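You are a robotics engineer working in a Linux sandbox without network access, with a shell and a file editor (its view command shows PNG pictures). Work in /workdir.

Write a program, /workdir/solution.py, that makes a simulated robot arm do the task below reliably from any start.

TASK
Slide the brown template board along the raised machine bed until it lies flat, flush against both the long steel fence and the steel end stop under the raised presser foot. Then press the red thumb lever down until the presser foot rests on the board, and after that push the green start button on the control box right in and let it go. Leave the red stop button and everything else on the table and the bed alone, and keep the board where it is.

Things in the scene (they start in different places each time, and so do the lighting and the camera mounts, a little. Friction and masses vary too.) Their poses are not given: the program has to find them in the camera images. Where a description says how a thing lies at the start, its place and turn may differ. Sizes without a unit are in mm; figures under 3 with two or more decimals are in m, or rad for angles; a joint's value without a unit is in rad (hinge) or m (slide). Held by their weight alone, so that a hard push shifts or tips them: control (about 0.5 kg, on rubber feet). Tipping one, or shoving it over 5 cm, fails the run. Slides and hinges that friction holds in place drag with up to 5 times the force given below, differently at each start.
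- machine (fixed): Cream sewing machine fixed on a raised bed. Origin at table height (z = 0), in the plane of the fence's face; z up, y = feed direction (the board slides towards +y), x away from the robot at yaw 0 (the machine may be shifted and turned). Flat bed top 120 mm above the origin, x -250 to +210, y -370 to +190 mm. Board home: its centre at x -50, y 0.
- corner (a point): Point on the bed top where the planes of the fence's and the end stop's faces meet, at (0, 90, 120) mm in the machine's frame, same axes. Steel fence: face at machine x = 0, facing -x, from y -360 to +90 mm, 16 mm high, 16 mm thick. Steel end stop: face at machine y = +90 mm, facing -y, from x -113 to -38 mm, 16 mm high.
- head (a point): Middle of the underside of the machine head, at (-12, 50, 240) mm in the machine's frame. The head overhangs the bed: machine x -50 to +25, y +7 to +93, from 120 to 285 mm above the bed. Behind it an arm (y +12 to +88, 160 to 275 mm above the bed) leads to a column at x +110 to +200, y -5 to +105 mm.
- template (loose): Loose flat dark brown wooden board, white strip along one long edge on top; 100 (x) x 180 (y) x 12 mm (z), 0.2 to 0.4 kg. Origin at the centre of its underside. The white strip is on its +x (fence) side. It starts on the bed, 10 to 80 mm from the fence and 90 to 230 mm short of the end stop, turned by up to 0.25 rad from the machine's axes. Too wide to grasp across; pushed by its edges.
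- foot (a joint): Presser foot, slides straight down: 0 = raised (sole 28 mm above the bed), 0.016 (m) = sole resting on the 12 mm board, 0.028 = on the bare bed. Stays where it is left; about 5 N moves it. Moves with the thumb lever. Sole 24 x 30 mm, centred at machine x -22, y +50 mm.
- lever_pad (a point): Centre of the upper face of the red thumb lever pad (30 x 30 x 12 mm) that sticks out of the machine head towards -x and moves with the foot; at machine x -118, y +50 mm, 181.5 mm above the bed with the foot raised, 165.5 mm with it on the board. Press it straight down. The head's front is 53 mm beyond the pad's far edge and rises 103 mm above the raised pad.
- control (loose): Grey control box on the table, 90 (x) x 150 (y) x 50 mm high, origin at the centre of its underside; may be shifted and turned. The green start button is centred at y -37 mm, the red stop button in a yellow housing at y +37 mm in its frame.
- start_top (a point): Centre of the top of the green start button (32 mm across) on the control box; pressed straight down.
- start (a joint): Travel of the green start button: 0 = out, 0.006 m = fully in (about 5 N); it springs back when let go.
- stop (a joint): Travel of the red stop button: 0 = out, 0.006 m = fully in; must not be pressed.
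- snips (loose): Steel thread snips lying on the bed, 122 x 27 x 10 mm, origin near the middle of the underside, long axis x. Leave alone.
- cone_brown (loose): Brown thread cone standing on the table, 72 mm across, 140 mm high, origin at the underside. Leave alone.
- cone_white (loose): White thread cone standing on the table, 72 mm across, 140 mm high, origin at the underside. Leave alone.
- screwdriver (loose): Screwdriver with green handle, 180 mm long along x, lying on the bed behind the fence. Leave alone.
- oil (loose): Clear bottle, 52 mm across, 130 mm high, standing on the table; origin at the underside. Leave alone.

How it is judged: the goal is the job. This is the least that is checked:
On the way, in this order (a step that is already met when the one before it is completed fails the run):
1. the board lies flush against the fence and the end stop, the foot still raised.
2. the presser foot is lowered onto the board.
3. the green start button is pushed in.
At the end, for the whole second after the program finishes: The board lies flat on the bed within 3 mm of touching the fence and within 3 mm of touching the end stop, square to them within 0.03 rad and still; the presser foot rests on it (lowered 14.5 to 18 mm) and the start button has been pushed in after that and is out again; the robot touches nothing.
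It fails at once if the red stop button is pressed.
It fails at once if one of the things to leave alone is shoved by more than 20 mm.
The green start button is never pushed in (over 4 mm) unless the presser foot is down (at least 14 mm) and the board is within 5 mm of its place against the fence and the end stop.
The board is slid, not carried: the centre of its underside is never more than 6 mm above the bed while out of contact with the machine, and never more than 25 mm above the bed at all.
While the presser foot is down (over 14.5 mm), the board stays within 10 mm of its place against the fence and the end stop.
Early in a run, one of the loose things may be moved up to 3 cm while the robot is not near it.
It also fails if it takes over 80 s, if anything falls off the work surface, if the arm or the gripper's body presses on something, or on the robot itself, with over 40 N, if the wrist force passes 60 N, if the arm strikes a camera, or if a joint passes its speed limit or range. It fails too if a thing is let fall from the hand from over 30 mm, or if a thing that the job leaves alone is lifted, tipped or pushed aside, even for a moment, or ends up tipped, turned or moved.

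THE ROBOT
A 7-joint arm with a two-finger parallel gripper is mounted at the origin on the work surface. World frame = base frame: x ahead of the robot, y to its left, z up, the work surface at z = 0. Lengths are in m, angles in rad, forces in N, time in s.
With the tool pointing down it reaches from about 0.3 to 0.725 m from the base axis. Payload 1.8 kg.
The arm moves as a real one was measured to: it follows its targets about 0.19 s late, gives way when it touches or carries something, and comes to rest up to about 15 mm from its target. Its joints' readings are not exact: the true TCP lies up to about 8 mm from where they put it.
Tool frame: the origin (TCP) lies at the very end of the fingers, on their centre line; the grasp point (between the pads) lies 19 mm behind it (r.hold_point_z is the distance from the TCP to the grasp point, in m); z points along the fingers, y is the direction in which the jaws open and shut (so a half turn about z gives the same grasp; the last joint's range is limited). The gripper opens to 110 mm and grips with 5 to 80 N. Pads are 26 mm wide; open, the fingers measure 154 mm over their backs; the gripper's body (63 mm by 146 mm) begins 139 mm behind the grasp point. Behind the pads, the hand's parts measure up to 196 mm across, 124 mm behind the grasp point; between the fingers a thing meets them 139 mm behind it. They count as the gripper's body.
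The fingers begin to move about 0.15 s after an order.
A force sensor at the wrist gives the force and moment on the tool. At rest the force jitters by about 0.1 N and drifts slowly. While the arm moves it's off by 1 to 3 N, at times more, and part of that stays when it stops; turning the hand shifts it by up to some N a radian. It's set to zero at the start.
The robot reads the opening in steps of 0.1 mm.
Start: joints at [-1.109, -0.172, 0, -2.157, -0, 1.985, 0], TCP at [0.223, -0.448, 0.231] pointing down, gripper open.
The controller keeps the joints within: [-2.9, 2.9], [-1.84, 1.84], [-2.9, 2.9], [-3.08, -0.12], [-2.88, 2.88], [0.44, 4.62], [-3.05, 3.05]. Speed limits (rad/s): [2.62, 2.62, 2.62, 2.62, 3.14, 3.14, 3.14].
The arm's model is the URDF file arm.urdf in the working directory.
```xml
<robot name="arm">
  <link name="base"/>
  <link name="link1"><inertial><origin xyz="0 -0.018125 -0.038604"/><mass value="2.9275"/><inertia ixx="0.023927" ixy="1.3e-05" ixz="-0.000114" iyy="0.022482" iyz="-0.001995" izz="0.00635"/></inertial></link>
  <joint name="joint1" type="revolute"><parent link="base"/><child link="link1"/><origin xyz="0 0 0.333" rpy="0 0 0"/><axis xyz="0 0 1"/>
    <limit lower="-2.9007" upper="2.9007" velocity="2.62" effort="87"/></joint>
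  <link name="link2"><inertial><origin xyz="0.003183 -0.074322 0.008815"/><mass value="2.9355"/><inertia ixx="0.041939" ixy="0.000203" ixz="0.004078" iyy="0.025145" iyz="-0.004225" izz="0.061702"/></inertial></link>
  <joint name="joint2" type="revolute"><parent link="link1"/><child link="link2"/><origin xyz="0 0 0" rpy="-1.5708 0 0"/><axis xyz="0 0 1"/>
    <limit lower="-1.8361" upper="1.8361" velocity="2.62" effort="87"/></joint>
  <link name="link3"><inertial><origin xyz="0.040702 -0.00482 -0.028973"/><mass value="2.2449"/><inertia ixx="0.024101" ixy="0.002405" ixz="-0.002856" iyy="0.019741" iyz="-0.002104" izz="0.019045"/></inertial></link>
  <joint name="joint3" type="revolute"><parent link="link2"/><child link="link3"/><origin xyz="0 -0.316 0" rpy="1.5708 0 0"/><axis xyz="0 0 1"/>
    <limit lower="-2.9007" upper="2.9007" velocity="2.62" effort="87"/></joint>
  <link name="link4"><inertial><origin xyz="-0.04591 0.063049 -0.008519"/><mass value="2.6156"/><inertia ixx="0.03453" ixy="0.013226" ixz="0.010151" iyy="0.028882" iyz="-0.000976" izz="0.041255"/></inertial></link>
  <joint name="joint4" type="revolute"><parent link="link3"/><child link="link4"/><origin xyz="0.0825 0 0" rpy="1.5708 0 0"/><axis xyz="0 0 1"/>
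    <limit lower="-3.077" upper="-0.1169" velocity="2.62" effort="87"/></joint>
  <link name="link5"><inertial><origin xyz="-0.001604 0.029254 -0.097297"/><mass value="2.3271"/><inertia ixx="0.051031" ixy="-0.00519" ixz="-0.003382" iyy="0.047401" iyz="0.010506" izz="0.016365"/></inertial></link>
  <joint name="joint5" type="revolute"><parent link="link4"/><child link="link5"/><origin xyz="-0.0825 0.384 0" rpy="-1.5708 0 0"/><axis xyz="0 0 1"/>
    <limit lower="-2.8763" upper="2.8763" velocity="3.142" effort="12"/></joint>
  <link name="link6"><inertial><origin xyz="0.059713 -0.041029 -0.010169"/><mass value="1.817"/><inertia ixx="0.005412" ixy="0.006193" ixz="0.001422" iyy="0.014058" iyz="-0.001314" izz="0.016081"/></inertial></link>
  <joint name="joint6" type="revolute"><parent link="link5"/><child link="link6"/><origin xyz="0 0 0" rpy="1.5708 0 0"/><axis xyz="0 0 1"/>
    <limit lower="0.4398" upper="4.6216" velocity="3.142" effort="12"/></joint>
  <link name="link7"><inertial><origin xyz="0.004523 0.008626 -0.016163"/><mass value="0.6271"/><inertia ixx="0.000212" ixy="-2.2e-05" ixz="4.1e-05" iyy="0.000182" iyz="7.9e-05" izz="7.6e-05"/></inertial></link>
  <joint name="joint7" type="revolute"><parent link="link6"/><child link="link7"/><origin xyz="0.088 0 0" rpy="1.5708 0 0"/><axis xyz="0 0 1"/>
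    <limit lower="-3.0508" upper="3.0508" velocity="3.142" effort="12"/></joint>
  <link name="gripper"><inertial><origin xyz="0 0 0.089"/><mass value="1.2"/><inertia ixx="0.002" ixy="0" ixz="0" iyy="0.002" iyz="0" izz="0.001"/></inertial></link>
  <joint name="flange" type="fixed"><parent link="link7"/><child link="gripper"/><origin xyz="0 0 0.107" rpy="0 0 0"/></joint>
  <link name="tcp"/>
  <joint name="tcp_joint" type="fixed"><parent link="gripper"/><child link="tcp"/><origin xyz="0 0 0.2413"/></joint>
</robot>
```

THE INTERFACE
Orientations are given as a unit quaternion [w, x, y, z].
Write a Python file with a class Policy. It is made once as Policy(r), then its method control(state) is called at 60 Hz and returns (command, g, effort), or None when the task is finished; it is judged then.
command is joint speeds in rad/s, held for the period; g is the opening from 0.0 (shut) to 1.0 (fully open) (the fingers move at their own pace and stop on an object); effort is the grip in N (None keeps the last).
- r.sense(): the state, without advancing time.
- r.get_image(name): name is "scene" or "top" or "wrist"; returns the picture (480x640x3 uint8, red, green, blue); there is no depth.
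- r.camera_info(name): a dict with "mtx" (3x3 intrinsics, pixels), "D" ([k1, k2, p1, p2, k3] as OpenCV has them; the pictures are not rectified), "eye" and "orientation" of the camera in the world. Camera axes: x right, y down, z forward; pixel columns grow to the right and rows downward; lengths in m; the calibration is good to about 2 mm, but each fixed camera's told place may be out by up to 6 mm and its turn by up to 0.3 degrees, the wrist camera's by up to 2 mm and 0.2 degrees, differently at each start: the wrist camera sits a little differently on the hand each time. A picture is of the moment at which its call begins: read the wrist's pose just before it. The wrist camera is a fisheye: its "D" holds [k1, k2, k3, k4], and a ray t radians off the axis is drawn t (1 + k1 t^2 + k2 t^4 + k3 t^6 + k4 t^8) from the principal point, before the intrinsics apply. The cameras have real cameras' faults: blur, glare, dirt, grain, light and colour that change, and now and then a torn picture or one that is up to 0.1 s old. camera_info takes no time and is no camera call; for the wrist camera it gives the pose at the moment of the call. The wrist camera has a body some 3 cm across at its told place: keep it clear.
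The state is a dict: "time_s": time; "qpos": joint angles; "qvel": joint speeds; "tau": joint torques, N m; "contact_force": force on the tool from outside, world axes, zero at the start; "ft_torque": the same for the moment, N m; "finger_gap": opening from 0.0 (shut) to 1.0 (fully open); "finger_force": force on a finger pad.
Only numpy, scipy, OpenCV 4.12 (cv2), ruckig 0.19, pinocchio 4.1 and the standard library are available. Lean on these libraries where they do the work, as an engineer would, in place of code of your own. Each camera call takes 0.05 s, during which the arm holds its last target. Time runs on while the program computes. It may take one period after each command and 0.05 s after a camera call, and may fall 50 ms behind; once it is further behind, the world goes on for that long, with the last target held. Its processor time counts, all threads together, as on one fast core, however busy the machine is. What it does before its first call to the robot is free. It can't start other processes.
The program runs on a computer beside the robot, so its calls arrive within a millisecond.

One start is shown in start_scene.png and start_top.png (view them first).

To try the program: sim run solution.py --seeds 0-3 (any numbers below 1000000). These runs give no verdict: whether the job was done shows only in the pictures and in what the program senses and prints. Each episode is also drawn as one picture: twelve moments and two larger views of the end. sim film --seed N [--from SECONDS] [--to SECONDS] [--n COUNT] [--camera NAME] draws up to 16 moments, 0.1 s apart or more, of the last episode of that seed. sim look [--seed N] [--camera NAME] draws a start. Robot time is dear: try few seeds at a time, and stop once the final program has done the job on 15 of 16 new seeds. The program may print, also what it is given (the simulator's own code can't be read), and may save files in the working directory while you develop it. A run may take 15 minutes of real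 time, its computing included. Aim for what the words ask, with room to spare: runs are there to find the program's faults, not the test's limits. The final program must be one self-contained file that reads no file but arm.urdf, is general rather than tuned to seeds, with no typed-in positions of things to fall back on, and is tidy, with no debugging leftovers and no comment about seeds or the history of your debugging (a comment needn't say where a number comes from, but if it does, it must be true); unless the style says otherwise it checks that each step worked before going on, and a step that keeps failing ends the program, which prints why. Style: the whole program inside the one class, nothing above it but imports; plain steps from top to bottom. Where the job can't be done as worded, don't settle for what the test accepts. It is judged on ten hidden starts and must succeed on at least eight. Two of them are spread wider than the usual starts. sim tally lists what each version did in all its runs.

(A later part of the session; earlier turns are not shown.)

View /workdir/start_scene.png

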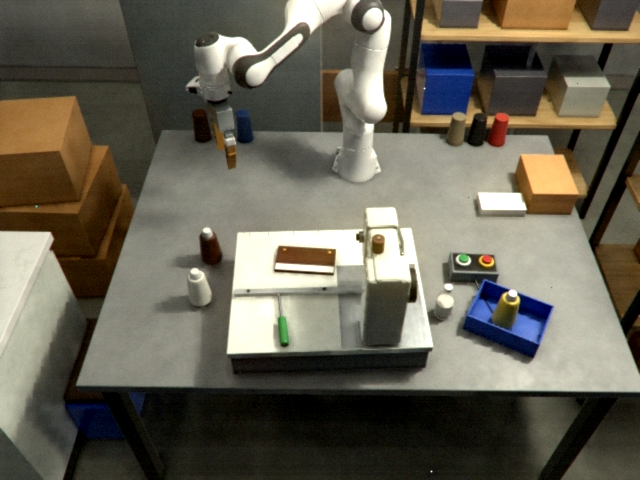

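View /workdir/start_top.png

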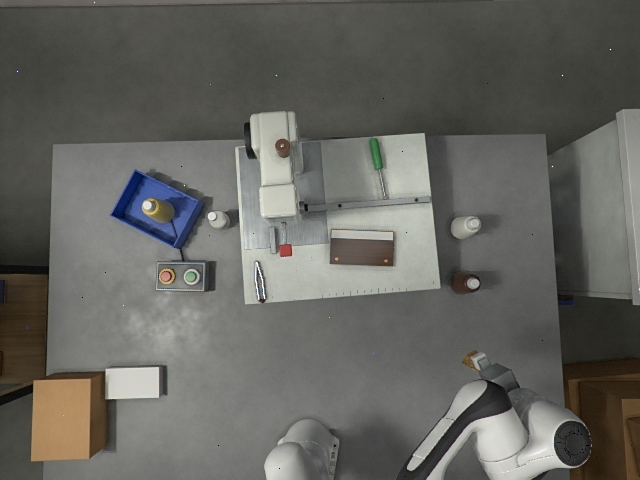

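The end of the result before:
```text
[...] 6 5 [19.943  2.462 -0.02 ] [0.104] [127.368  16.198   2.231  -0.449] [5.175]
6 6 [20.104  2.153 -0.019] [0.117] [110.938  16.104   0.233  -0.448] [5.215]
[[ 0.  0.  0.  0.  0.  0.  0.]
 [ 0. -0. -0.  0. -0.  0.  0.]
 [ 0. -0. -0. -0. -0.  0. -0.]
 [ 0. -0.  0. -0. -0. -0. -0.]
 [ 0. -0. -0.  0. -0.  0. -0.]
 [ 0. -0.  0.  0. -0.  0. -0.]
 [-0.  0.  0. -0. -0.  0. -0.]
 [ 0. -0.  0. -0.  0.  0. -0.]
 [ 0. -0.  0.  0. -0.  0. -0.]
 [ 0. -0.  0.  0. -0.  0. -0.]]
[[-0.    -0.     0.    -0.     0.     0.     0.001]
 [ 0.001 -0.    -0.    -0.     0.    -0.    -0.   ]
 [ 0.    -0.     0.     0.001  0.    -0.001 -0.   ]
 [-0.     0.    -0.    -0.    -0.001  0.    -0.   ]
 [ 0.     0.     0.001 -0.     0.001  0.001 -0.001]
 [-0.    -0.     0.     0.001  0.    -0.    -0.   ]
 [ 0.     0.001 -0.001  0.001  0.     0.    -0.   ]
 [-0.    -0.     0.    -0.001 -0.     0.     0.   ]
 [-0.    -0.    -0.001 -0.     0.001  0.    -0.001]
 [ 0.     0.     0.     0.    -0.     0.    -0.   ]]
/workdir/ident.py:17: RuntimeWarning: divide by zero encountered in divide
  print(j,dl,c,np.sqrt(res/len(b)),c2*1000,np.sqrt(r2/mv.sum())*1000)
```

```bash
cd /workdir; cat > vis0.py <<'E'
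import pickle,cv2,glob,numpy as np
from scipy.spatial.transform import Rotation as Rot
def project(n,ci,P):
    R=Rot.from_quat(ci['orientation'],scalar_first=True).as_matrix()
    c=((P.reshape(-1,3)-ci['eye'])@R)[None]; z=np.zeros(3)
    if n=='wrist': px=cv2.fisheye.distortPoints(c[...,:2]/c[...,2:],ci['mtx'],ci['D'])
    else: px=cv2.projectPoints(c,z,z,ci['mtx'],ci['D'])[0]
    return px.reshape(P.shape[:-1]+(2,)).astype(np.float32)
def ortho(p,z,xr,yr,res):
    X,Y=np.meshgrid(np.arange(xr[1],xr[0],-res),np.arange(yr[1],yr[0],-res),indexing='ij')
    return cv2.remap(p[3],project(p[0],p[1],np.dstack([X,Y,0*X+z])),None,cv2.INTER_CUBIC)[...,::-1]
rows=[]
for f in sorted(glob.glob('d/p2*')):
    log,pics=pickle.load(open(f,'rb'))
    rows.append(np.hstack([ortho(pics[i],.132,(.3,.7),(-.45,.45),.001) for i in (0,3)]))
cv2.imwrite('d/a.png',np.vstack(rows))
E
python3 vis0.py
```

View /workdir/d/a.png

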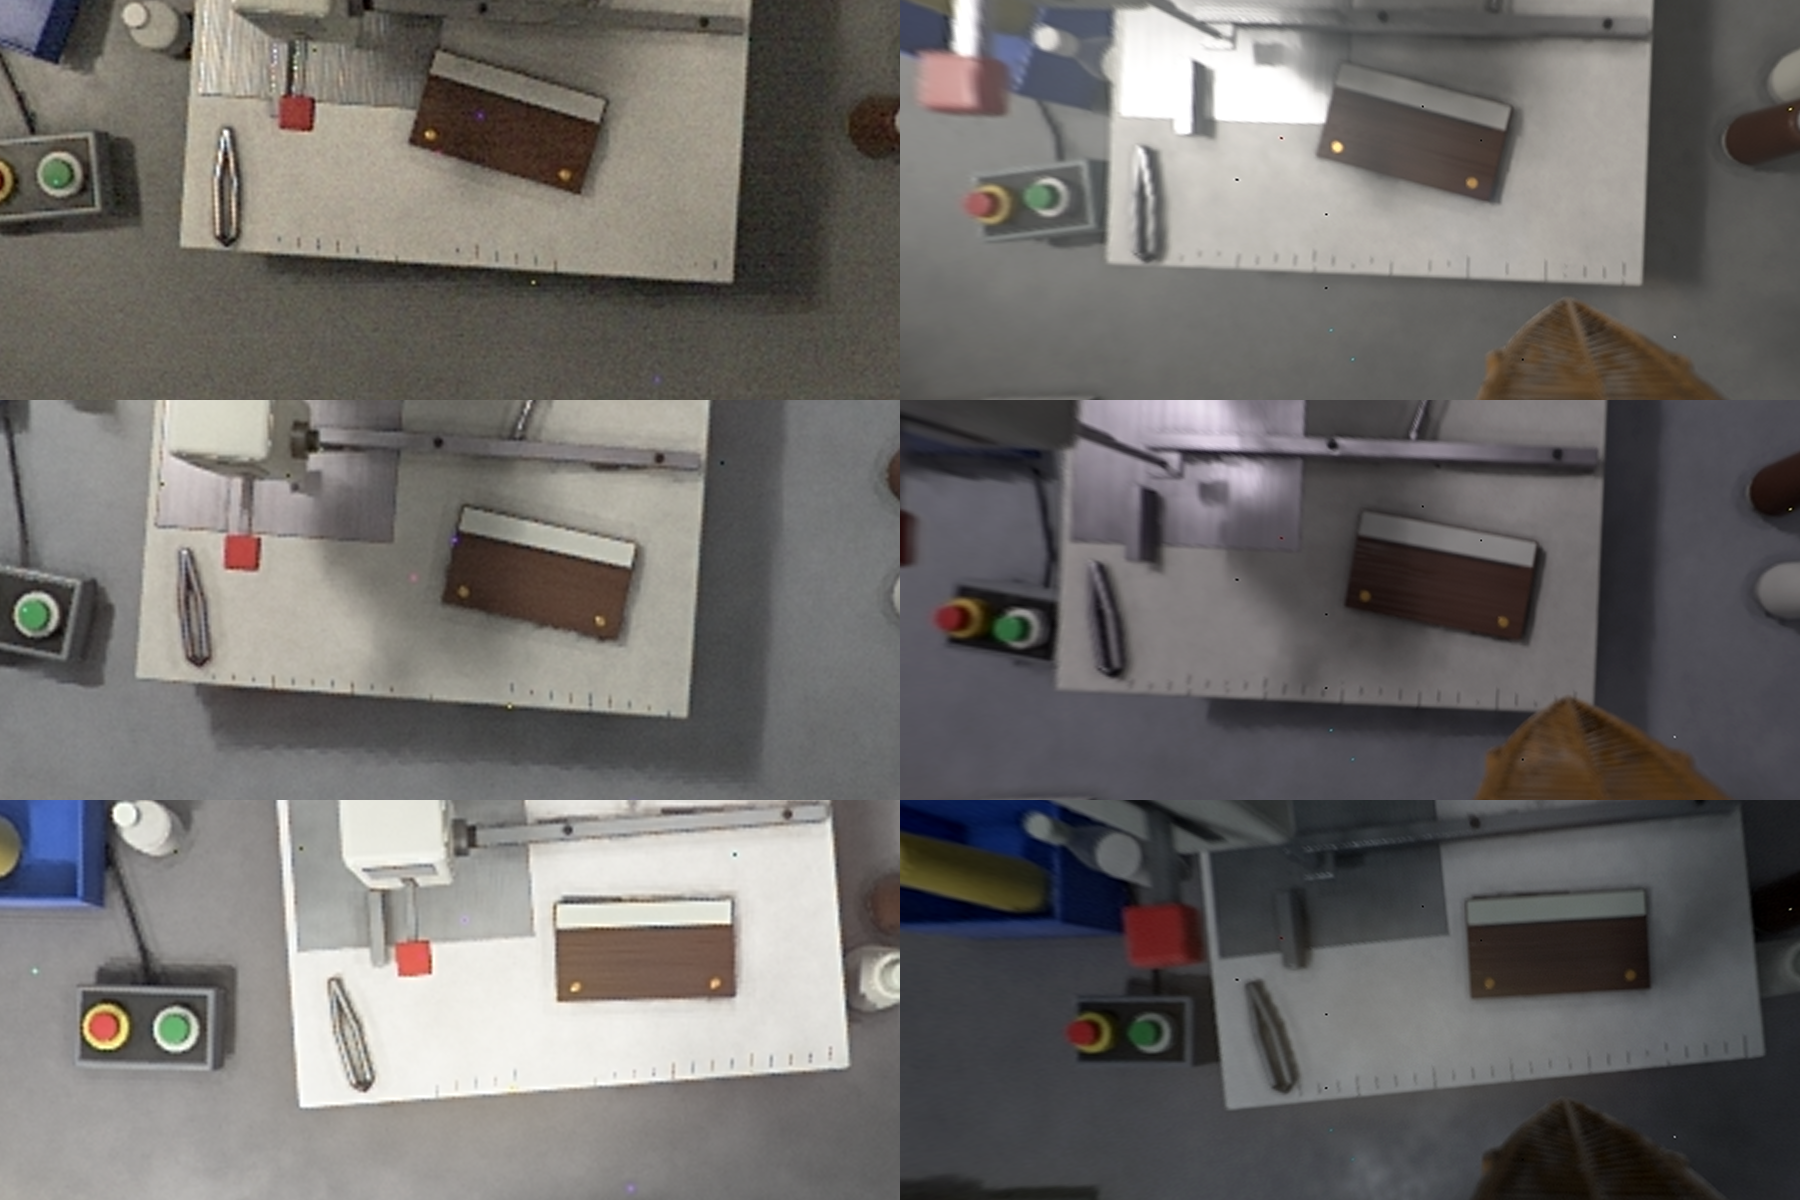

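```bash
cd /workdir; cat > solution.py <<'E'
import cv2
import numpy as np
import pinocchio as pin
import ruckig
from scipy.optimize import least_squares
from scipy.spatial.transform import Rotation


class Policy:
    """Seats the template board, lowers the presser foot and presses start.

    The steps are generators that yield one command per period. Lengths are in m.
    A pose is [x, y, z, roll, pitch, yaw]. The machine's frame has its origin on the bed top.
    """

    DT = 1 / 60
    TRIES = 3

    # The scene. Rectangles are (x0, x1, y0, y1).
    BED_HEIGHT = 0.120
    BED = (-0.250, 0.210, -0.370, 0.190)
    BOARD = (0.100, 0.180, 0.012)
    BROWN = (-0.050, 0.024, -0.090, 0.090)    # the board's top without its white strip
    HOME = np.array([-0.050, 0.0])
    PAD = np.array([-0.118, 0.050, 0.1815])
    FOOT_TRAVEL = 0.016
    BUTTON_HEIGHT = 0.068                     # rough: the true height is found by touch
    BUTTON_SPACING = 0.074
    BUTTON_TRAVEL = 0.006

    # The hand.
    FINGER = 0.013                            # half the width of a finger
    CAMERA = np.array([0.074, 0.021, 0.0])    # wrist camera's offset from the TCP, seen from above
    LEAN = 0.25                               # tilt that keeps the hand clear of the machine head
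    HOVER = 0.035                             # fingertips over the bed between pushes
    SKIM = 0.004                              # fingertips over the bed while pushing
    SEAT_FORCE = 12.0

    # The joint servo.
    LAG, KP, KD, KI = 0.17, 2.0, 0.08, 8.0
    FRICTION = np.array([0.013, 0.013, 0.012, 0.015, 0.012, 0.014, 0.012])

    def __init__(self, r):
        self.model = pin.buildModelFromUrdf("arm.urdf")
        self.data = self.model.createData()
        self.tcp_frame = self.model.getFrameId("tcp")
        self.r = r
        self.state = r.sense()
        self.q_ref = self.state["qpos"].copy()
        self.q_target = self.q_ref.copy()
        self.integral = np.zeros(7)
        tool = self.tool(self.q_ref)
        self.ref = np.r_[tool.translation, pin.rpy.matrixToRpy(tool.rotation)[2], 0.0]  # x, y, z, yaw, lean
        self.opening = 0.0
        self.tare = np.zeros(3)
        self.machine = None
        self.steps = self.job()

    def control(self, state):
        self.state = state
        try:
            return next(self.steps, None)
        except RuntimeError as why:
            print("Stopped:", why)
            return None

    # ------------------------------------------------------------------ the job

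    def job(self):
        yield from self.repeat(self.find_machine, "the machine was not found")
        yield from self.repeat(self.find_control, "the control box was not found")
        yield from self.seat_board()
        yield from self.repeat(self.lower_foot, "the presser foot did not come to rest on the board")
        yield from self.confirm_board()
        yield from self.repeat(self.press_start, "the start button did not go right in")
        print("Done: board seated, foot down, start pressed.")

    def repeat(self, step, complaint):
        for _ in range(self.TRIES):
            if (yield from step()):
                return
        raise RuntimeError(complaint)

    def find_machine(self):
        """Swings the bed's outline about each red square until it matches the top picture."""
        view = yield from self.look("top")
        points, normals = self.outline(self.BED, 0.02)
        best, guess = 0.0, None
        for pad, _ in self.blobs(view, "red", self.BED_HEIGHT + self.PAD[2], (0.030, 0.030))[:6]:
            for yaw in np.arange(-0.8, 0.8, 0.015):
                pose = np.r_[pad - self.place([0, 0, 0, 0, 0, yaw], self.PAD), 0, 0, yaw]
                inside, outside = (self.shade(view, self.place(pose, points + s * normals)) for s in (-0.01, 0.01))
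                score = np.clip(inside - outside, -0.15, 0.15).mean()
                if score > best:
                    best, guess = score, pose
        if guess is None:
            return False
        self.machine, share = self.fit(view, guess, points, normals, 1, [0.02, 0.02, 1e-5, 1e-5, 1e-5, 0.05])
        return share > 0.45

    def find_control(self):
        self.button = self.find_button((yield from self.look("top")))
        return self.button is not None

    def seat_board(self):
        board = yield from self.survey()
        for _ in range(self.TRIES):
            if board[1] < -0.06:
                yield from self.push_to_fence(board)
                board = yield from self.survey()
                if not self.at_fence(board, 0.008, 0.06):
                    continue
            at_stop = yield from self.push_to_stop(board)
            at_fence = yield from self.nudge_to_fence()
            board = yield from self.survey()
            if at_stop and at_fence and self.at_home(board):
                return
        raise RuntimeError("the board would not lie flush against the fence and the end stop")

    def push_to_fence(self, board):
        """Two spread fingers on the long edge square the board and bring it to the fence."""
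        self.opening = 0.65
        y = min(board[1], -0.09)
        corners = self.place(board, [[-0.05, -0.06, 0], [-0.05, 0.06, 0]])
        start = np.array([corners[:, 0].min() - self.FINGER - 0.010, y])
        end = np.array([-self.BOARD[0] - self.FINGER, y])
        return (yield from self.push(start, end, turn=0.0, lean=0.0))

    def push_to_stop(self, board):
        """Shut fingers push the rear edge off centre and slantwise, which keeps the board on the fence."""
        self.opening = 0.0
        start = np.array([board[0] - 0.016, board[1] - self.BOARD[1] / 2 - self.FINGER - 0.012])
        end = np.array([self.HOME[0] - 0.010, -self.BOARD[1] / 2 - self.FINGER])
        return (yield from self.push(start, end, turn=-np.pi / 2, lean=self.LEAN))

    def nudge_to_fence(self):
        """Closes any gap that the slide has left at the fence."""
        end = np.array([-self.BOARD[0] - 0.004, -0.035])
        return (yield from self.push(end - [0.022, 0], end, turn=-np.pi / 2, lean=self.LEAN))

    def push(self, start, end, turn, lean):
        """Feels for the bed at start and skims towards end. True if the board stalls about there."""
        along = np.r_[end - start, 0] / np.linalg.norm(end - start)
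        yield from self.move(self.on_bed([*start, self.HOVER], turn, lean))
        yield from self.move(self.on_bed([*start, 0.014], turn, lean), 0.1)
        yield from self.settle()
        if not (yield from self.advance(self.on_bed([*start, -0.015], turn, lean), 0.015, 4.0)):
            raise RuntimeError("the fingers did not find the bed")
        floor = self.tcp()[2] - self.machine[2]
        if floor > 0.008:
            yield from self.release([0, 0, self.HOVER])
            return False
        yield from self.release([0, 0, self.SKIM])
        yield from self.settle()
        end = np.r_[end, floor + self.SKIM]
        stalled = False
        if np.linalg.norm(end[:2] - start) > 0.03:
            stalled = yield from self.advance(self.on_bed(end - 0.012 * along, turn, lean), 0.06, self.SEAT_FORCE)
        if not stalled:
            stalled = yield from self.advance(self.on_bed(end + 0.025 * along, turn, lean), 0.015, self.SEAT_FORCE)
        miss = (self.frame(self.machine).actInv(self.tcp()) - end) @ along
        yield from self.release(-0.012 * self.frame(self.machine).rotation @ along)
        yield from self.move(self.ref + [0, 0, self.HOVER, 0, 0], 0.15)
        return stalled and abs(miss) < 0.010

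    def at_fence(self, board, gap, skew):
        return abs(board[0] - self.HOME[0]) < gap and abs(board[5]) < skew

    def at_home(self, board):
        return self.at_fence(board, 0.003, 0.025) and abs(board[1] - self.HOME[1]) < 0.003

    def lower_foot(self):
        pad = self.place(self.machine, self.PAD)
        yield from self.move(self.on_bed(self.PAD - self.CAMERA + [0, -0.15, 0.04]))
        yield from self.move(self.on_bed(self.PAD - self.CAMERA + [0, 0, 0.04]))
        view = yield from self.look("wrist")
        seen = [p for p, _ in self.blobs(view, "red", pad[2], (0.030, 0.030)) if np.linalg.norm(p - pad) < 0.02]
        if not seen:
            return False
        above = np.r_[seen[0] + [0, 0, 0.015], self.machine[5], 0]
        yield from self.move(above + [0, 0, 0.015, 0, 0])
        yield from self.move(above, 0.1)
        yield from self.settle()
        down = np.array([0, 0, -1, 0, 0])
        touched = yield from self.advance(above + 0.045 * down, 0.012, 2.5)
        top = self.tcp()[2]
        yield from self.advance(above + 0.07 * down, 0.012, 38.0, lambda: top - self.tcp()[2] > 0.010)
        drag = self.force()[2]
        stalled = yield from self.advance(above + 0.07 * down, 0.008, min(drag + 12.0, 42.0))
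        travel = top - self.tcp()[2]
        yield from self.release([0, 0, 0.05])
        yield from self.move(self.on_bed(self.PAD - self.CAMERA + [0, -0.15, 0.04]))
        return touched and stalled and abs(travel - self.FOOT_TRAVEL) < 0.004

    def confirm_board(self):
        if not self.at_home((yield from self.survey())):
            raise RuntimeError("the board moved while the foot came down")
        yield from self.move(self.on_bed([-0.22, -0.08, 0.23]))
        yield from self.move(self.on_bed([-0.22, 0.22, 0.23]))

    def press_start(self):
        yaw = self.machine[5]
        offset = self.place([0, 0, 0, 0, 0, yaw], self.CAMERA)
        yield from self.move(np.r_[self.button[:2] - offset[:2], max(self.ref[2] - 0.1, 0.2), yaw, 0])
        yield from self.move(np.r_[self.button - offset + [0, 0, 0.09], yaw, 0])
        button = self.find_button((yield from self.look("wrist")))
        if button is None:
            return False
        self.button = button
        above = np.r_[button + [0, 0, 0.018], yaw, 0]
        yield from self.move(above + [0, 0, 0.04, 0, 0])
        yield from self.move(above, 0.1)
        yield from self.settle()
        below = above - [0, 0, 0.05, 0, 0]
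        touched = yield from self.advance(below, 0.012, 1.2)
        top = self.tcp()[2]
        stalled = yield from self.advance(below, 0.008, 14.0)
        travel = top - self.tcp()[2]
        yield from self.release([0, 0, 0.10])
        yield from self.settle()
        return touched and stalled and travel > self.BUTTON_TRAVEL / 2

    # ------------------------------------------------------------------ seeing

    def survey(self):
        """Looks over the bed, updates the machine's pose and returns the board's pose in its frame."""
        for attempt in range(self.TRIES):
            yield from self.move(self.on_bed([-0.19, -0.13 - 0.03 * attempt, 0.11]))
            view = yield from self.look("wrist")
            board = self.read_bed(view)
            if board is not None:
                return board
        raise RuntimeError("the board was not found on the bed")

    def read_bed(self, view):
        points, normals = self.outline(self.BED, 0.01)
        machine, share = self.fit(view, self.machine, points, normals, 1, [0.02, 0.02, 0.005, 0.005, 0.005, 0.02])
        if share < 0.35:
            return None
        self.machine = machine * [1, 1, 1, 0, 0, 1]
        view = dict(view, pose=self.frame(machine).inverse() * view["pose"])
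        x0, x1, y0, y1 = self.BROWN
        for centre, yaw in self.blobs(view, "red", self.BOARD[2], (x1 - x0, y1 - y0)):
            guess = np.r_[centre - self.place([0, 0, 0, 0, 0, yaw], [(x0 + x1) / 2, 0, self.BOARD[2]]), 0, 0, yaw]
            points, normals = self.outline(self.BROWN, 0.004)
            # Where a side of the board faces the camera, the dark area ends at its foot.
            eye = self.frame(guess).actInv(view["pose"].translation)
            facing = (((eye - points) * normals).sum(1) > 0) & (normals[:, 0] < 0.5)
            points[:, 2] = np.where(facing, 0.0, self.BOARD[2])
            board, share = self.fit(view, guess, points, normals, -1, [0.02, 0.02, 1e-5, 1e-5, 1e-5, 0.2], 0.010)
            if share > 0.5:
                return board
        return None

    def find_button(self, view):
        """The green disc that has a red one beside it."""
        reds = [p for p, _ in self.blobs(view, "red", self.BUTTON_HEIGHT, (0.034, 0.034))]
        for green, _ in self.blobs(view, "green", self.BUTTON_HEIGHT, (0.032, 0.032)):
            if green[0] > 0 and any(abs(np.linalg.norm(green - red) - self.BUTTON_SPACING) < 0.012 for red in reds):
                return green
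        return None

    def look(self, name):
        """The median of three pictures taken at rest, white-balanced and on a log scale."""
        yield from self.settle()
        info = self.r.camera_info(name)
        image = np.sort([self.r.get_image(name) for _ in range(3)], axis=0)[1]
        image = np.log(cv2.GaussianBlur(image.astype(np.float32), (0, 0), 0.7) + 8)
        sparse = image[::8, ::8].reshape(-1, 3)
        image -= np.median(sparse - sparse[:, 1:2], axis=0)
        rotation = Rotation.from_quat(info["orientation"], scalar_first=True).as_matrix()
        return dict(image=image, grey=image.mean(2), mtx=info["mtx"], D=info["D"],
                    lens=cv2.fisheye if name == "wrist" else cv2, pose=pin.SE3(rotation, info["eye"]))

    def blobs(self, view, colour, height, size):
        """(centre, yaw) of the patches of a colour that have about this size at this height, best first."""
        red, green, blue = cv2.split(view["image"])
        tint = red - green if colour == "red" else green - np.maximum(red, blue)
        eye, found = view["pose"].translation, []
        for level in (0.08, 0.13, 0.2, 0.3, 0.42, 0.56, 0.75):
            mask = cv2.morphologyEx(np.uint8(tint > level), cv2.MORPH_OPEN, np.ones((3, 3), np.uint8))
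            for contour in cv2.findContours(mask, cv2.RETR_EXTERNAL, cv2.CHAIN_APPROX_NONE)[0]:
                if not 16 < len(contour) < 800:
                    continue
                flat = view["lens"].undistortPoints(contour.astype(float), view["mtx"], view["D"])[:, 0]
                rays = np.c_[flat, np.ones(len(flat))] @ view["pose"].rotation.T
                rim = np.float32((eye + rays * (height - eye[2]) / rays[:, 2:])[:, :2] * 1000)
                _, sides, angle = cv2.minAreaRect(rim)
                moments = cv2.moments(rim)
                misfit = np.abs(np.sort(sides) / size / 1000 - 1).max()
                if misfit < 0.3 and moments["m00"] > 0.65 * sides[0] * sides[1]:
                    centre = np.array([moments["m10"], moments["m01"]]) / moments["m00"] / 1000
                    yaw = (np.radians(angle + 90 * (sides[0] > sides[1])) + np.pi / 2) % np.pi - np.pi / 2
                    found.append((misfit, np.r_[centre, height], yaw))
        distinct = []
        for _, centre, yaw in sorted(found, key=lambda blob: blob[0]):
            if all(np.linalg.norm(centre - other) > 0.015 for other, _ in distinct):
                distinct.append((centre, yaw))
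        return distinct

    def shade(self, view, points):
        """The picture's brightness at the given points; 0 outside it."""
        local = (points.reshape(-1, 1, 3) - view["pose"].translation) @ view["pose"].rotation
        pixels = view["lens"].projectPoints(local, np.zeros(3), np.zeros(3), view["mtx"], view["D"])[0]
        pixels = np.float32(pixels).reshape(len(points), -1, 2)
        return cv2.remap(view["grey"], pixels, None, cv2.INTER_LINEAR, borderMode=cv2.BORDER_REPLICATE)

    def fit(self, view, guess, points, normals, sign, spread, reach=0.024):
        """Pulls an outline onto the picture's edges; sign is 1 if it is bright inside, -1 if dark.

        Returns its pose, kept within about spread of the guess, and the share of it that matches.
        """
        pose = guess
        for span in (reach, reach / 2, 0.005):
            offsets = np.arange(-span, span + 1e-6, 0.0005)
            shade = self.shade(view, self.place(pose, points[:, None] + offsets[:, None] * normals[:, None]))
            shade = np.exp(shade - shade.max(1, keepdims=True))
            step = sign * (shade[:, :-6] - shade[:, 6:])
            good = step.max(1) > 0.03
            if good.sum() < 10:
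                return guess, 0.0
            at, across = points[good], normals[good]
            edge = self.place(pose, at + offsets[3 + step[good].argmax(1), None] * across)

            def gaps(trial):
                frame = self.frame(trial)
                eye = frame.actInv(view["pose"].translation)
                rays = (edge - view["pose"].translation) @ frame.rotation
                return ((eye + rays * (at[:, 2:] - eye[2]) / rays[:, 2:] - at) * across).sum(1)

            scaled = least_squares(lambda u: np.r_[gaps(guess + u * spread) / 0.001, u], (pose - guess) / spread,
                                   loss="soft_l1" if span == reach else "cauchy", max_nfev=30).x
            pose = guess + scaled * spread
        return pose, (np.abs(gaps(pose)) < 0.002).sum() / len(points)

    @staticmethod
    def outline(rectangle, spacing):
        """Points along a rectangle's sides and their outward normals."""
        x0, x1, y0, y1 = rectangle
        xs, ys = np.arange(x0 + spacing, x1 - spacing / 2, spacing), np.arange(y0 + spacing, y1 - spacing / 2, spacing)
        rows = [[x, y, 0, n, 0, 0] for x, n in ((x0, -1), (x1, 1)) for y in ys]
        rows += [[x, y, 0, 0, n, 0] for y, n in ((y0, -1), (y1, 1)) for x in xs]
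        return np.hsplit(np.array(rows), 2)

    @staticmethod
    def frame(pose):
        pose = np.asarray(pose, float)
        return pin.SE3(pin.rpy.rpyToMatrix(pose[3:]), pose[:3])

    def place(self, pose, points):
        frame = self.frame(pose)
        return np.asarray(points) @ frame.rotation.T + frame.translation

    # ------------------------------------------------------------------ moving

    def on_bed(self, point, turn=0.0, lean=0.0):
        """The hand's goal for a point and a turn in the machine's frame."""
        return np.r_[self.place(self.machine, point), self.machine[5] + turn, lean]

    def move(self, goal, speed=0.3):
        """A straight move through free space."""
        self.tare = self.state["contact_force"]
        if (yield from self.glide(goal, speed, lambda: np.linalg.norm(self.force()) > 25.0)):
            raise RuntimeError("the hand ran into something")

    def advance(self, goal, speed, limit, far_enough=lambda: False):
        """A straight move that stops, and returns True, once the force against it passes the limit."""
        against = (self.ref - goal)[:3] / np.linalg.norm((self.ref - goal)[:3])
        return (yield from self.glide(goal, speed, lambda: self.force() @ against > limit or far_enough()))

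    def release(self, shift):
        """Lets go of the pressure and backs off from where the fingers are."""
        goal = np.r_[self.tcp() + shift, self.ref[3:]]
        self.integral = self.free_integral.copy()
        yield from self.glide(goal, 0.1, lambda: False)

    def glide(self, goal, speed, stop):
        plan, path = ruckig.InputParameter(5), ruckig.Trajectory(5)
        plan.current_position, plan.target_position = self.ref.tolist(), goal.tolist()
        plan.max_velocity = [speed] * 3 + [1.3, 0.6]
        plan.max_acceleration = [0.8] * 3 + [3.0, 1.5]
        plan.max_jerk = [4.0] * 3 + [15.0, 8.0]
        plan.synchronization = ruckig.Synchronization.Phase
        ruckig.Ruckig(5).calculate(plan, path)
        for t in np.arange(self.DT, path.duration + self.DT, self.DT):
            if stop():
                return True
            self.ref = np.array(path.at_time(min(t, path.duration))[0])
            yield self.servo()
        return False

    def settle(self):
        """Waits for the arm to come to rest, then zeroes the force reading."""
        forces = []
        for _ in range(90):
            yield self.servo()
            still = np.abs(self.state["qvel"]).max() < 0.01
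            forces = forces + [self.state["contact_force"]] if still else []
            if len(forces) == 10:
                break
        self.tare = np.mean(forces or [self.state["contact_force"]], axis=0)
        self.free_integral = self.integral.copy()

    def servo(self):
        """One period's command: inverse kinematics, then a loop that makes up for lag, friction and give."""
        rotation = Rotation.from_euler("xz", [np.pi + self.ref[4], self.ref[3]]).as_matrix()
        q, used = self.q_ref.copy(), [0, 1, 3, 4, 5, 6]
        for _ in range(2):
            tool = self.tool(q)
            error = np.r_[self.ref[:3] - tool.translation, pin.log3(rotation @ tool.rotation.T)]
            jacobian = pin.computeFrameJacobian(self.model, self.data, q, self.tcp_frame, pin.LOCAL_WORLD_ALIGNED)
            q[used] += np.linalg.solve(jacobian[:, used], error)
        if q[3] > -0.6 or np.any(q < self.model.lowerPositionLimit + 0.1) or np.any(q > self.model.upperPositionLimit - 0.1):
            raise RuntimeError("a goal is out of the arm's reach")
        speed, self.q_ref = (q - self.q_ref) / self.DT, q
        behind = q - self.state["qpos"]
        self.integral += self.KI * behind * self.DT
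        target = (q + self.LAG * speed + self.FRICTION * np.tanh(speed / 0.005)
                  + self.KP * behind + self.KD * (speed - self.state["qvel"]) + self.integral)
        command = np.clip((target - self.q_target) / self.DT, -2.0, 2.0)
        self.q_target += command * self.DT
        return command, self.opening, 40.0

    def tool(self, q):
        pin.framesForwardKinematics(self.model, self.data, q)
        return self.data.oMf[self.tcp_frame].copy()

    def tcp(self):
        return self.tool(self.state["qpos"]).translation

    def force(self):
        return self.state["contact_force"] - self.tare
E
cat > dbg_tail.py <<'E'


import pickle, time
_P = Policy
class Policy(_P):
    def __init__(s, r):
        s.log=[]; s.pics=[]; s.ev=[]
        _P.__init__(s, r)
    def say(s,*a):
        with np.printoptions(precision=1,suppress=True,linewidth=200): print('%5.1f'%s.state['time_s'],*a)
    def control(s, st):
        try: out=_P.control(s, st)
        except Exception:
            import traceback; print(traceback.format_exc()); out=None
        s.log.append(np.r_[st['time_s'],s.tcp(),s.ref,st['contact_force'],s.force(),st['qpos'],s.q_ref,s.q_target])
        if out is None:
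            n='d/r_%d.pkl'%int(time.time()*1000); print(n)
            pickle.dump((np.array(s.log),s.pics,s.ev),open(n,'wb'))
        return out
    def look(s,name):
        v=yield from _P.look(s,name)
        s.pics.append((name,s.state['time_s'],s.r.camera_info(name),np.uint8(np.clip(np.exp(v['image'])-8,0,255)),None if s.machine is None else s.machine.copy()))
        return v
    def fit(s,*a,**k):
        p,sh=_P.fit(s,*a,**k); s.say('fit',p*1000,'%.2f'%sh); return p,sh
    def find_button(s,v):
        b=_P.find_button(s,v); s.say('button',None if b is None else b*1000); return b
    def advance(s,goal,speed,limit,*a):
        t=s.state['time_s']
        res=yield from _P.advance(s,goal,speed,limit,*a)
        s.ev.append((t,s.state['time_s']))
        s.say('  adv lim %.1f'%limit,res,s.frame(s.machine).actInv(s.tcp())*1000,s.force()); return res
E
cat > run.sh <<'E'
cat solution.py dbg_tail.py > dbg.py; sim run dbg.py --seeds $1
E
cat > off.py <<'E'
import pickle,glob,numpy as np,cv2,time
from solution import Policy
np.set_printoptions(precision=1,suppress=True,linewidth=200)
class R:
    def sense(s): return dict(qpos=np.array([-1.109,-.172,0,-2.157,0,1.985,0]),qvel=np.zeros(7),contact_force=np.zeros(3))
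    def camera_info(s,n): return s.ci
    def get_image(s,n): return s.im
def drive(g):
    try:
        while 1: next(g)
    except StopIteration as e: return e.value
class P(Policy):
    def fit(s,*a,**k):
        p,sh=Policy.fit(s,*a,**k); print('  fit',p*1000,'%.2f'%sh); return p,sh
if __name__=='__main__':
  for f in sorted(glob.glob('d/p2*')):
    log,pics=pickle.load(open(f,'rb')); r=R(); p=P(r); print(f)
    r.ci,r.im=pics[0][1],pics[0][3]; t=time.process_time()
    print(drive(p.find_machine()),drive(p.find_control()),p.button*1000,time.process_time()-t)
    for i in (3,6,8):
        r.ci,r.im=pics[i][1],pics[i][3];t=time.process_time()
        v=drive(p.look('wrist')); p.read_bed(v); print(time.process_time()-t, p.find_button(v))
E
python3 off.py
```

```text
d/p2_1799222626157.pkl
  fit [690.2  68.4 120.    0.   -0.  -66.9] 0.92
True True [527.4 415.2  68. ] 0.22028068099999998
  fit [676.6  65.4 118.3 -11.9  -4.3 -37.4] 0.77
0.08695872700000007 [0.5 0.4 0.1]
  fit [680.8  65.6 119.8 -13.   -6.4 -41. ] 0.76
0.0806500859999999 [0.5 0.4 0.1]
  fit [688.6  66.1 124.   -3.2 -11.9 -41.6] 0.84
0.08259474699999991 [0.5 0.4 0.1]
d/p2_1799222626199.pkl
  fit [656.8 111.9 120.    0.    0.  -72.2] 0.84
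True True [484.2 441.9  68. ] 0.22718819199999984
  fit [649.4 114.9 119.5 -12.6   3.4 -41.7] 0.76
  fit [-115.8 -211.7    0.     0.     0.  -149.9] 0.68
0.12050334599999957 None
  fit [653.4 116.  120.7 -15.3  -0.6 -44.8] 0.78
  fit [-115.  -211.6    0.     0.     0.  -144. ] 0.50
0.10864183999999977 [0.5 0.4 0.1]
  fit [661.1 115.9 123.9  -1.9 -14.3 -45.1] 0.80
  fit [-113.9 -210.2    0.    -0.     0.  -144.9] 0.63
0.11279623900000013 [0.5 0.4 0.1]
d/p2_1799222626311.pkl
  fit [654.1 -17.  120.    0.    0.   70.1] 0.77
True True [471.  293.6  68. ] 0.22646764399999997
  fit [654.4 -26.9 120.6  -9.7  -4.2 101.7] 0.78
  fit [-116.1 -169.6   -0.     0.    -0.   -45.9] 1.00
0.10554249100000002 [0.5 0.3 0.1]
  fit [658.4 -27.1 122.2  -6.4  -6.6  99.8] 0.80
  fit [-115.6 -168.9   -0.     0.    -0.   -42.9] 1.00
0.10574180000000011 [0.5 0.3 0.1]
  fit [667.  -25.3 126.4   1.2  -6.8  97.4] 0.81
  fit [-116.  -169.    -0.     0.    -0.   -44.1] 0.99
0.11084925099999987 [0.5 0.3 0.1]
```

```bash
cd /workdir; cat > off2.py <<'E'
from off import *
import pinocchio as pin
rows=[]
for f in sorted(glob.glob('d/p2*')):
    log,pics=pickle.load(open(f,'rb')); r=R(); p=P(r); print(f)
    r.ci,r.im=pics[0][1],pics[0][3]; drive(p.find_machine()); m0=p.machine.copy()
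    row=[]
    for i in (3,4,6):
        p.machine=m0.copy()
        r.ci,r.im=pics[i][1],pics[i][3]
        v=drive(p.look('wrist')); p.read_bed(v)
        im=v['image']; t=im[...,0]-im[...,1]
        row.append(np.uint8(np.clip(t*400+60,0,255)))
    rows.append(np.hstack(row))
    T=p.tool(pics[i][2])
    for y in(-.055,0,.055):
      for x in (0,.013):
        l=v['pose'].actInv(T.act(np.array([x,y,0])));print(x,y,cv2.fisheye.projectPoints(l[None,None],np.zeros(3),np.zeros(3),v['mtx'],v['D'])[0])
cv2.imwrite('d/a.png',np.vstack(rows))
E
python3 off2.py
```

View /workdir/d/a.png

```text
d/p2_1799222626157.pkl
  fit [690.2  68.4 120.    0.   -0.  -66.9] 0.92
  fit [676.6  65.4 118.3 -11.9  -4.3 -37.4] 0.77
  fit [677.1  68.7 121.1  -4.1   0.1 -36. ] 0.44
  fit [680.7  65.2 120.  -10.1  -8.6 -40.8] 0.77
0 -0.055 [[[272.  276.7]]]
0.013 -0.055 [[[271.5 263.5]]]
0 0 [[[329.9 276.8]]]
0.013 0 [[[330.3 263.6]]]
0 0.055 [[[385.4 276.1]]]
0.013 0.055 [[[386.5 263.3]]]
d/p2_1799222626199.pkl
  fit [656.8 111.9 120.    0.    0.  -72.2] 0.84
  fit [649.4 114.9 119.5 -12.6   3.4 -41.7] 0.76
  fit [-115.8 -211.7    0.     0.     0.  -149.9] 0.68
  fit [655.3 116.2 115.9  -5.4   0.1 -37.6] 0.40
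  fit [653.3 116.  120.7 -14.1  -1.8 -44.6] 0.78
  fit [-115.8 -217.9    0.     0.     0.  -145.9] 0.49
0 -0.055 [[[272.  276.7]]]
0.013 -0.055 [[[271.5 263.5]]]
0 0 [[[329.9 276.8]]]
0.013 0 [[[330.3 263.6]]]
0 0.055 [[[385.4 276.1]]]
0.013 0.055 [[[386.5 263.3]]]
d/p2_1799222626311.pkl
  fit [654.1 -17.  120.    0.    0.   70.1] 0.77
  fit [654.4 -26.9 120.6  -9.7  -4.2 101.7] 0.78
  fit [-116.1 -169.6   -0.     0.    -0.   -45.9] 1.00
  fit [657.6 -25.5 121.8 -11.6   2.7 100.4] 0.51
  fit [658.5 -27.1 122.2  -6.4  -6.6  99.7] 0.80
  fit [-115.7 -168.8   -0.    -0.    -0.   -43.3] 1.00
0 -0.055 [[[272.  276.7]]]
0.013 -0.055 [[[271.5 263.5]]]
0 0 [[[329.9 276.8]]]
0.013 0 [[[330.3 263.6]]]
0 0.055 [[[385.4 276.1]]]
0.013 0.055 [[[386.5 263.3]]]
```

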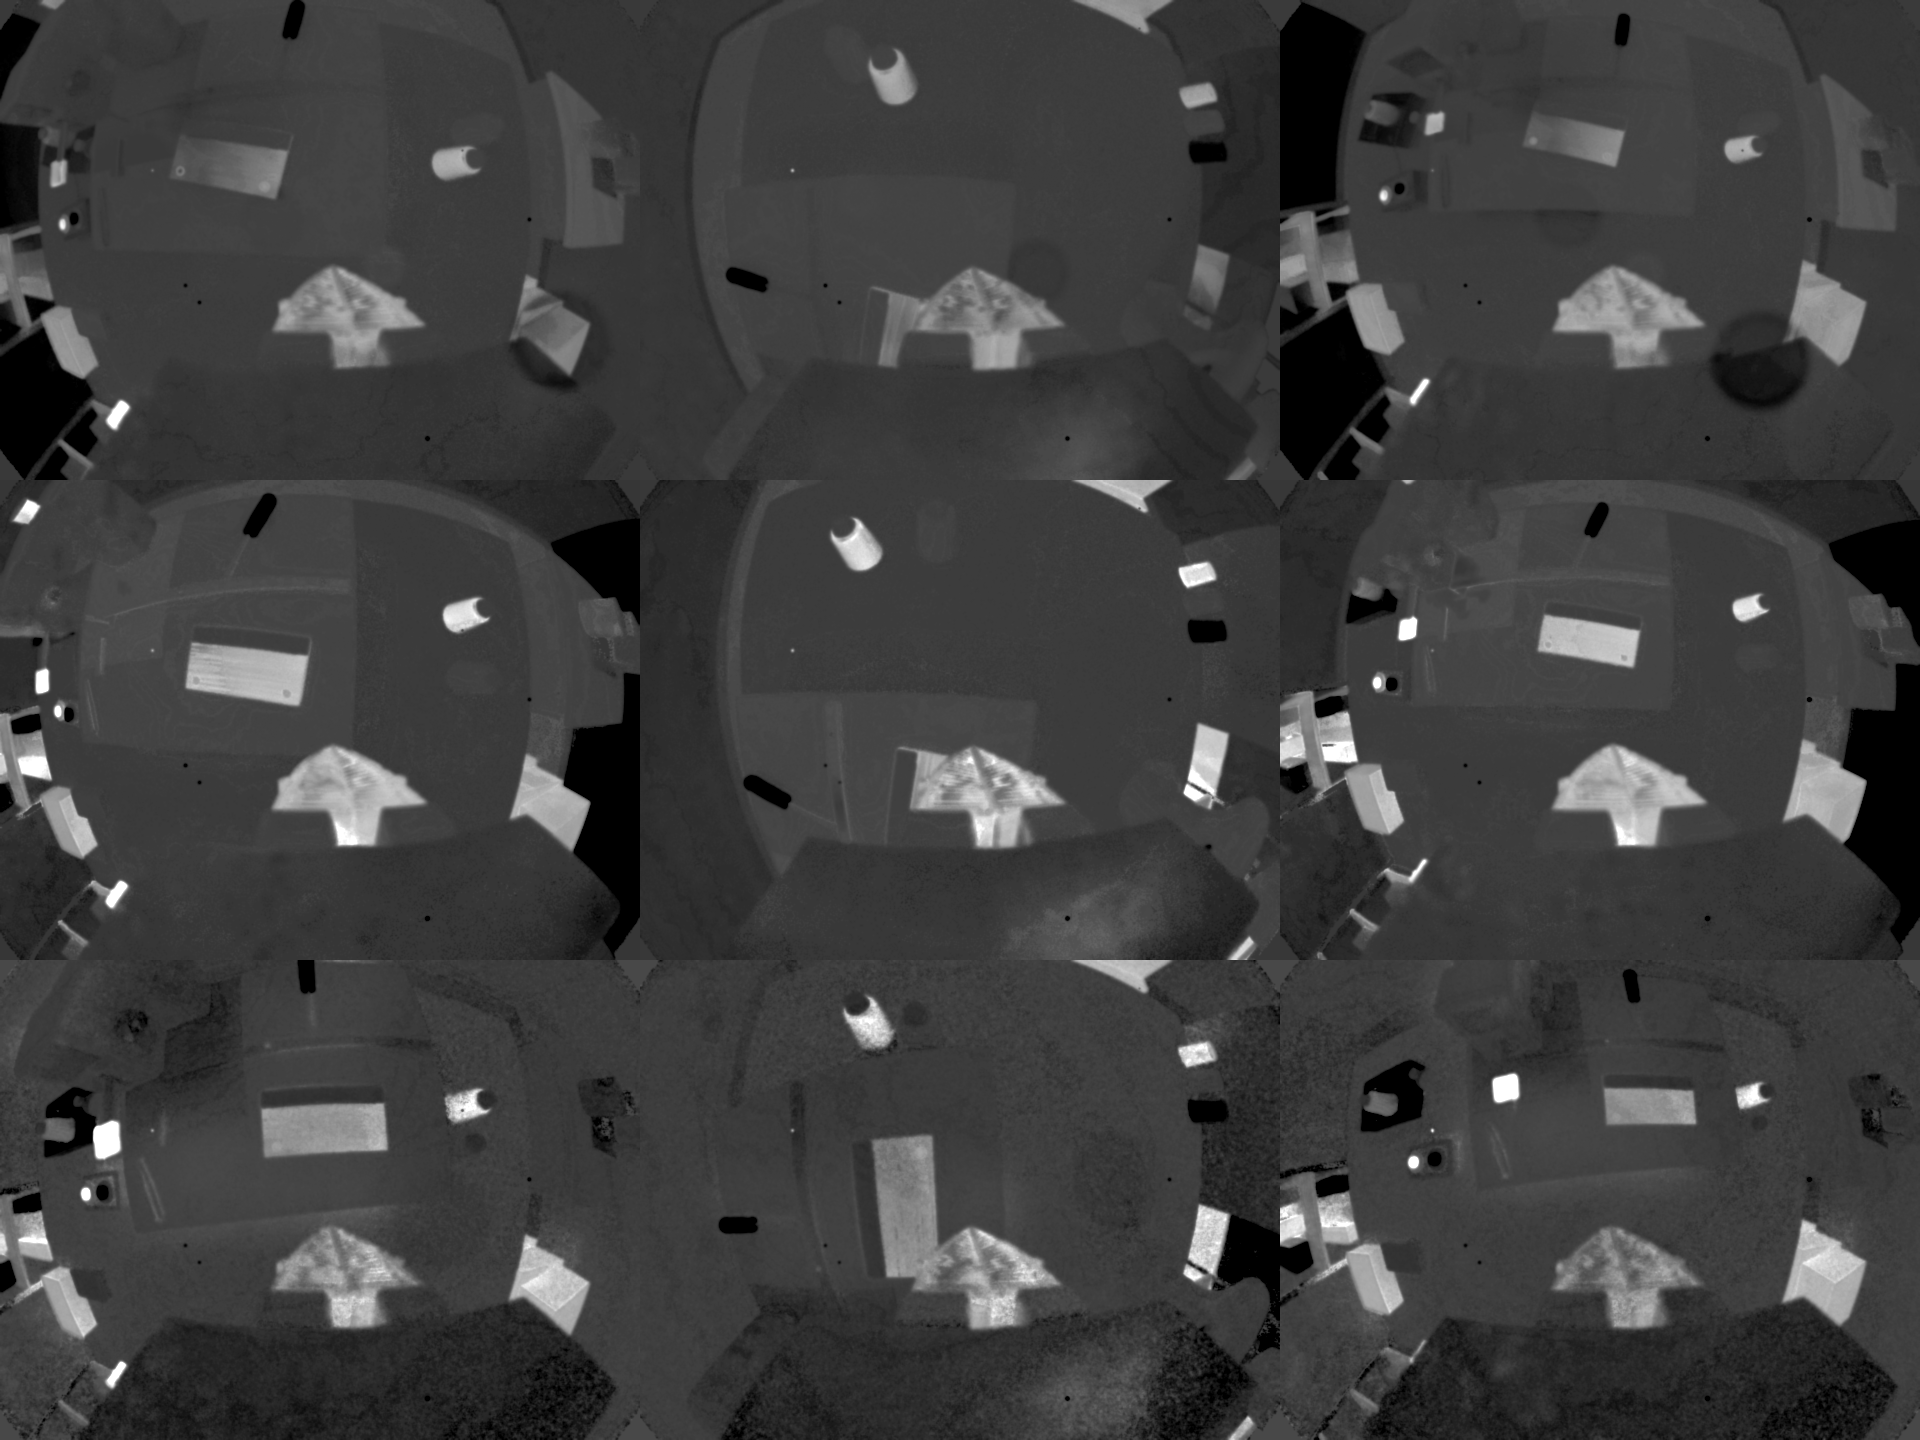

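```bash
cd /workdir; python3 - <<'E'
s=open('solution.py').read()
a=s.index("    def read_bed(self, view):"); b=s.index("    def find_button(self, view):")
s=s[:a]+'''    def read_bed(self, view):
        points, normals = self.outline(self.BED, 0.01)
        seen, share = self.fit(view, self.machine, points, normals, 1, [0.02, 0.02, 0.01, 0.02, 0.02, 0.04])
        if share < 0.35:
            return None
        # The bed is level and the top camera has given its yaw, so any other turn seen here is the hand's own.
        turn = self.frame(self.machine).rotation @ self.frame(seen).rotation.T
        self.skew = turn @ self.skew
        self.machine[:3] = self.tcp() + turn @ (seen[:3] - self.tcp())
        return self.find_board(dict(view, pose=self.frame(seen).inverse() * view["pose"]))

    def find_board(self, view):
        """Matches a dark, reddish rectangle to a plan view of the bed, then fits its edges."""
        cell, top = 0.002, self.BOARD[2]
        grid = np.moveaxis(np.mgrid[-0.27:0.07:cell, -0.42:0.14:cell, top:top + cell / 2:cell], 0, -1)[:, :, 0]
        plan = self.sample(view, view["image"], grid)
        brownness = np.clip(plan[..., 0] - plan[..., 1], 0, 0.3) - 0.3 * plan.mean(2)
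        x0, x1, y0, y1 = self.BROWN
        patch = np.moveaxis(np.mgrid[-45:36, -57:58, 0:1], 0, -1)[:, :, 0] * cell
        best, guess = -1.0, None
        for yaw in np.arange(-0.56, 0.57, 0.04):
            x, y, _ = np.moveaxis(self.place([0, 0, 0, 0, 0, -yaw], patch), -1, 0)
            outside = np.max([x0 - x, x - x1, y0 - y, y - y1], axis=0)
            band = np.float32(-np.sign(outside) * (np.abs(outside) < 0.010))
            band[band > 0] /= (band > 0).sum()
            band[band < 0] /= (band < 0).sum()
            _, score, _, (column, row) = cv2.minMaxLoc(cv2.matchTemplate(brownness, band, cv2.TM_CCORR))
            if score > best:
                best, guess = score, np.r_[(grid[row, column] - patch[0, 0])[:2], 0, 0, 0, yaw]
        points, normals = self.outline(self.BROWN, 0.004)
        # Where a side of the board faces the camera, the dark area ends at its foot.
        eye = self.frame(guess).actInv(view["pose"].translation)
        facing = (((eye - points) * normals).sum(1) > 0) & (normals[:, 0] < 0.5)
        points[:, 2] = np.where(facing, 0.0, top)
        board, share = self.fit(view, guess, points, normals, -1, [0.02, 0.02, 1e-5, 1e-5, 1e-5, 0.2], 0.012)
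        return board if share > 0.45 else None

'''+s[b:]
s=s.replace('''        return dict(image=image, grey=image.mean(2), mtx=info["mtx"], D=info["D"],
                    lens=cv2.fisheye if name == "wrist" else cv2, pose=pin.SE3(rotation, info["eye"]))''','''        pose = pin.SE3(rotation, info["eye"])
        if name == "wrist":
            pose = pin.SE3(self.skew, self.tcp() - self.skew @ self.tcp()) * pose
        return dict(image=image, grey=image.mean(2), mtx=info["mtx"], D=info["D"], pose=pose,
                    lens=cv2.fisheye if name == "wrist" else cv2)''')
s=s.replace('''    def shade(self, view, points):
        """The picture's brightness at the given points; 0 outside it."""''','''    @staticmethod
    def sample(view, image, points):
        """The image's values where the view shows the given points."""''')
s=s.replace('cv2.remap(view["grey"], pixels','cv2.remap(image, pixels')
s=s.replace('''                inside, outside = (self.shade(view, self.place(pose, points + s * normals)) for s in (-0.01, 0.01))
''','''                inside = self.sample(view, view["grey"], self.place(pose, points - 0.01 * normals))
                outside = self.sample(view, view["grey"], self.place(pose, points + 0.01 * normals))
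''')
s=s.replace('''            shade = self.shade(view, self.place(pose, points[:, None] + offsets[:, None] * normals[:, None]))
''','''            lines = self.place(pose, points[:, None] + offsets[:, None] * normals[:, None])
            shade = self.sample(view, view["grey"], lines)
''')
s=s.replace('''        self.machine = None
''','''        self.machine = None
        self.skew = np.eye(3)                 # turns the hand as the joints tell it into the hand as it is
''')
s=s.replace('''        return np.r_[self.place(self.machine, point), self.machine[5] + turn, lean]
''','''        return self.goal(self.place(self.machine, point), turn, lean)

    def goal(self, position, turn=0.0, lean=0.0):
        """The hand's goal for a position in the world and a turn from the machine's axes."""
        return np.r_[position, self.machine[5] + turn - pin.log3(self.skew)[2], lean]
''')
s=s.replace("np.r_[seen[0] + [0, 0, 0.015], self.machine[5], 0]","self.goal(seen[0] + [0, 0, 0.015])")
s=s.replace('''        yaw = self.machine[5]
        offset = self.place([0, 0, 0, 0, 0, yaw], self.CAMERA)
        yield from self.move(np.r_[self.button[:2] - offset[:2], max(self.ref[2] - 0.1, 0.2), yaw, 0])
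        yield from self.move(np.r_[self.button - offset + [0, 0, 0.09], yaw, 0])
''','''        spot = self.button - self.frame(self.machine).rotation @ self.CAMERA
        yield from self.move(self.goal(spot + [0, 0, 0.16]))
        yield from self.move(self.goal(spot + [0, 0, 0.09]))
''')
s=s.replace("np.r_[button + [0, 0, 0.018], yaw, 0]","self.goal(button + [0, 0, 0.018])")
open('solution.py','w').write(s)
E
cat > off2.py <<'E'
from off import *
import pinocchio as pin
for f in sorted(glob.glob('d/p2*')):
    log,pics=pickle.load(open(f,'rb')); r=R(); p=P(r); print(f)
    r.ci,r.im=pics[0][1],pics[0][3]; drive(p.find_machine()); drive(p.find_control()); print(p.button*1000)
    for i in (3,6,8):
        r.ci,r.im=pics[i][1],pics[i][3]; p.tcp=lambda:p.tool(pics[i][2]).translation
        t=time.process_time()
        v=drive(p.look('wrist')); p.read_bed(v); print('   ->',p.machine*1000,pin.log3(p.skew)*1000,time.process_time()-t)
E
python3 off2.py
```

```text
d/p2_1799222626157.pkl
  fit [690.2  68.4 120.    0.   -0.  -66.9] 0.92
[527.4 415.2  68. ]
  fit [676.6  65.4 118.2 -11.9  -4.7 -37.5] 0.77
  fit [-102.5 -133.4    0.     0.     0.  -223.2] 0.85
   -> [683.8  59.5 120.4   0.   -0.  -66.9] [ 12.2   4.1 -29.4] 0.16311417299999986
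  fit [684.6  59.6 120.5  -2.6  -1.7 -70.4] 0.75
  fit [-104.1 -143.6    0.     0.    -0.  -221.3] 0.85
   -> [683.7  61.4 120.5   0.   -0.  -66.9] [ 14.9   5.6 -25.9] 0.14331344000000001
  fit [686.7  62.4 122.1  11.2  -5.5 -67.5] 0.86
  fit [-101.9 -133.3    0.    -0.     0.  -220.8] 0.87
   -> [685.   59.6 120.4   0.   -0.  -66.9] [  4.   11.8 -25.4] 0.1433022180000001
d/p2_1799222626199.pkl
  fit [656.8 111.9 120.    0.    0.  -72.2] 0.84
[484.2 441.9  68. ]
  fit [649.4 115.  119.4 -12.8   2.9 -41.9] 0.77
  fit [-115.7 -212.     0.     0.     0.  -147.8] 0.67
   -> [659.4 109.7 124.2   0.    0.  -72.2] [ 12.6  -3.7 -30.4] 0.1810588329999998
  fit [660.8 110.2 124.4  -1.3  -4.7 -75.1] 0.78
  fit [-114.9 -211.7    0.     0.     0.  -145.2] 0.48
   -> [659.1 111.4 123.5   0.    0.  -72.2] [ 14.2   1.  -27.5] 0.17040827499999978
  fit [661.9 113.  123.2   6.7 -10.8 -72.7] 0.81
  fit [-114.  -210.8    0.    -0.     0.  -145.8] 0.64
   -> [658.7 111.5 120.    0.    0.  -72.2] [  8.2  12.2 -27.1] 0.1620179949999998
d/p2_1799222626311.pkl
  fit [654.1 -17.  120.    0.    0.   70.1] 0.77
[471.  293.6  68. ]
  fit [654.4 -27.1 120.7  -9.   -4.2 101.5] 0.79
  fit [-116.  -169.4   -0.     0.    -0.   -46. ] 1.00
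   -> [659.1 -33.2 121.    0.    0.   70.1] [  8.6   5.  -31.4] 0.1473982890000003
  fit [659.5 -33.8 121.2   0.9  -2.3  68.2] 0.80
  fit [-115.6 -169.1   -0.     0.    -0.   -42.8] 1.00
   -> [658.8 -33.6 120.5   0.    0.   70.1] [  7.5   7.2 -29.5] 0.13861323000000025
  fit [661.8 -31.4 123.2   8.2  -2.5  68. ] 0.81
  fit [-115.8 -169.3   -0.     0.    -0.   -44. ] 1.00
   -> [661.5 -33.1 123.6   0.    0.   70.1] [ -0.9   9.  -27.5] 0.14480488100000022
```

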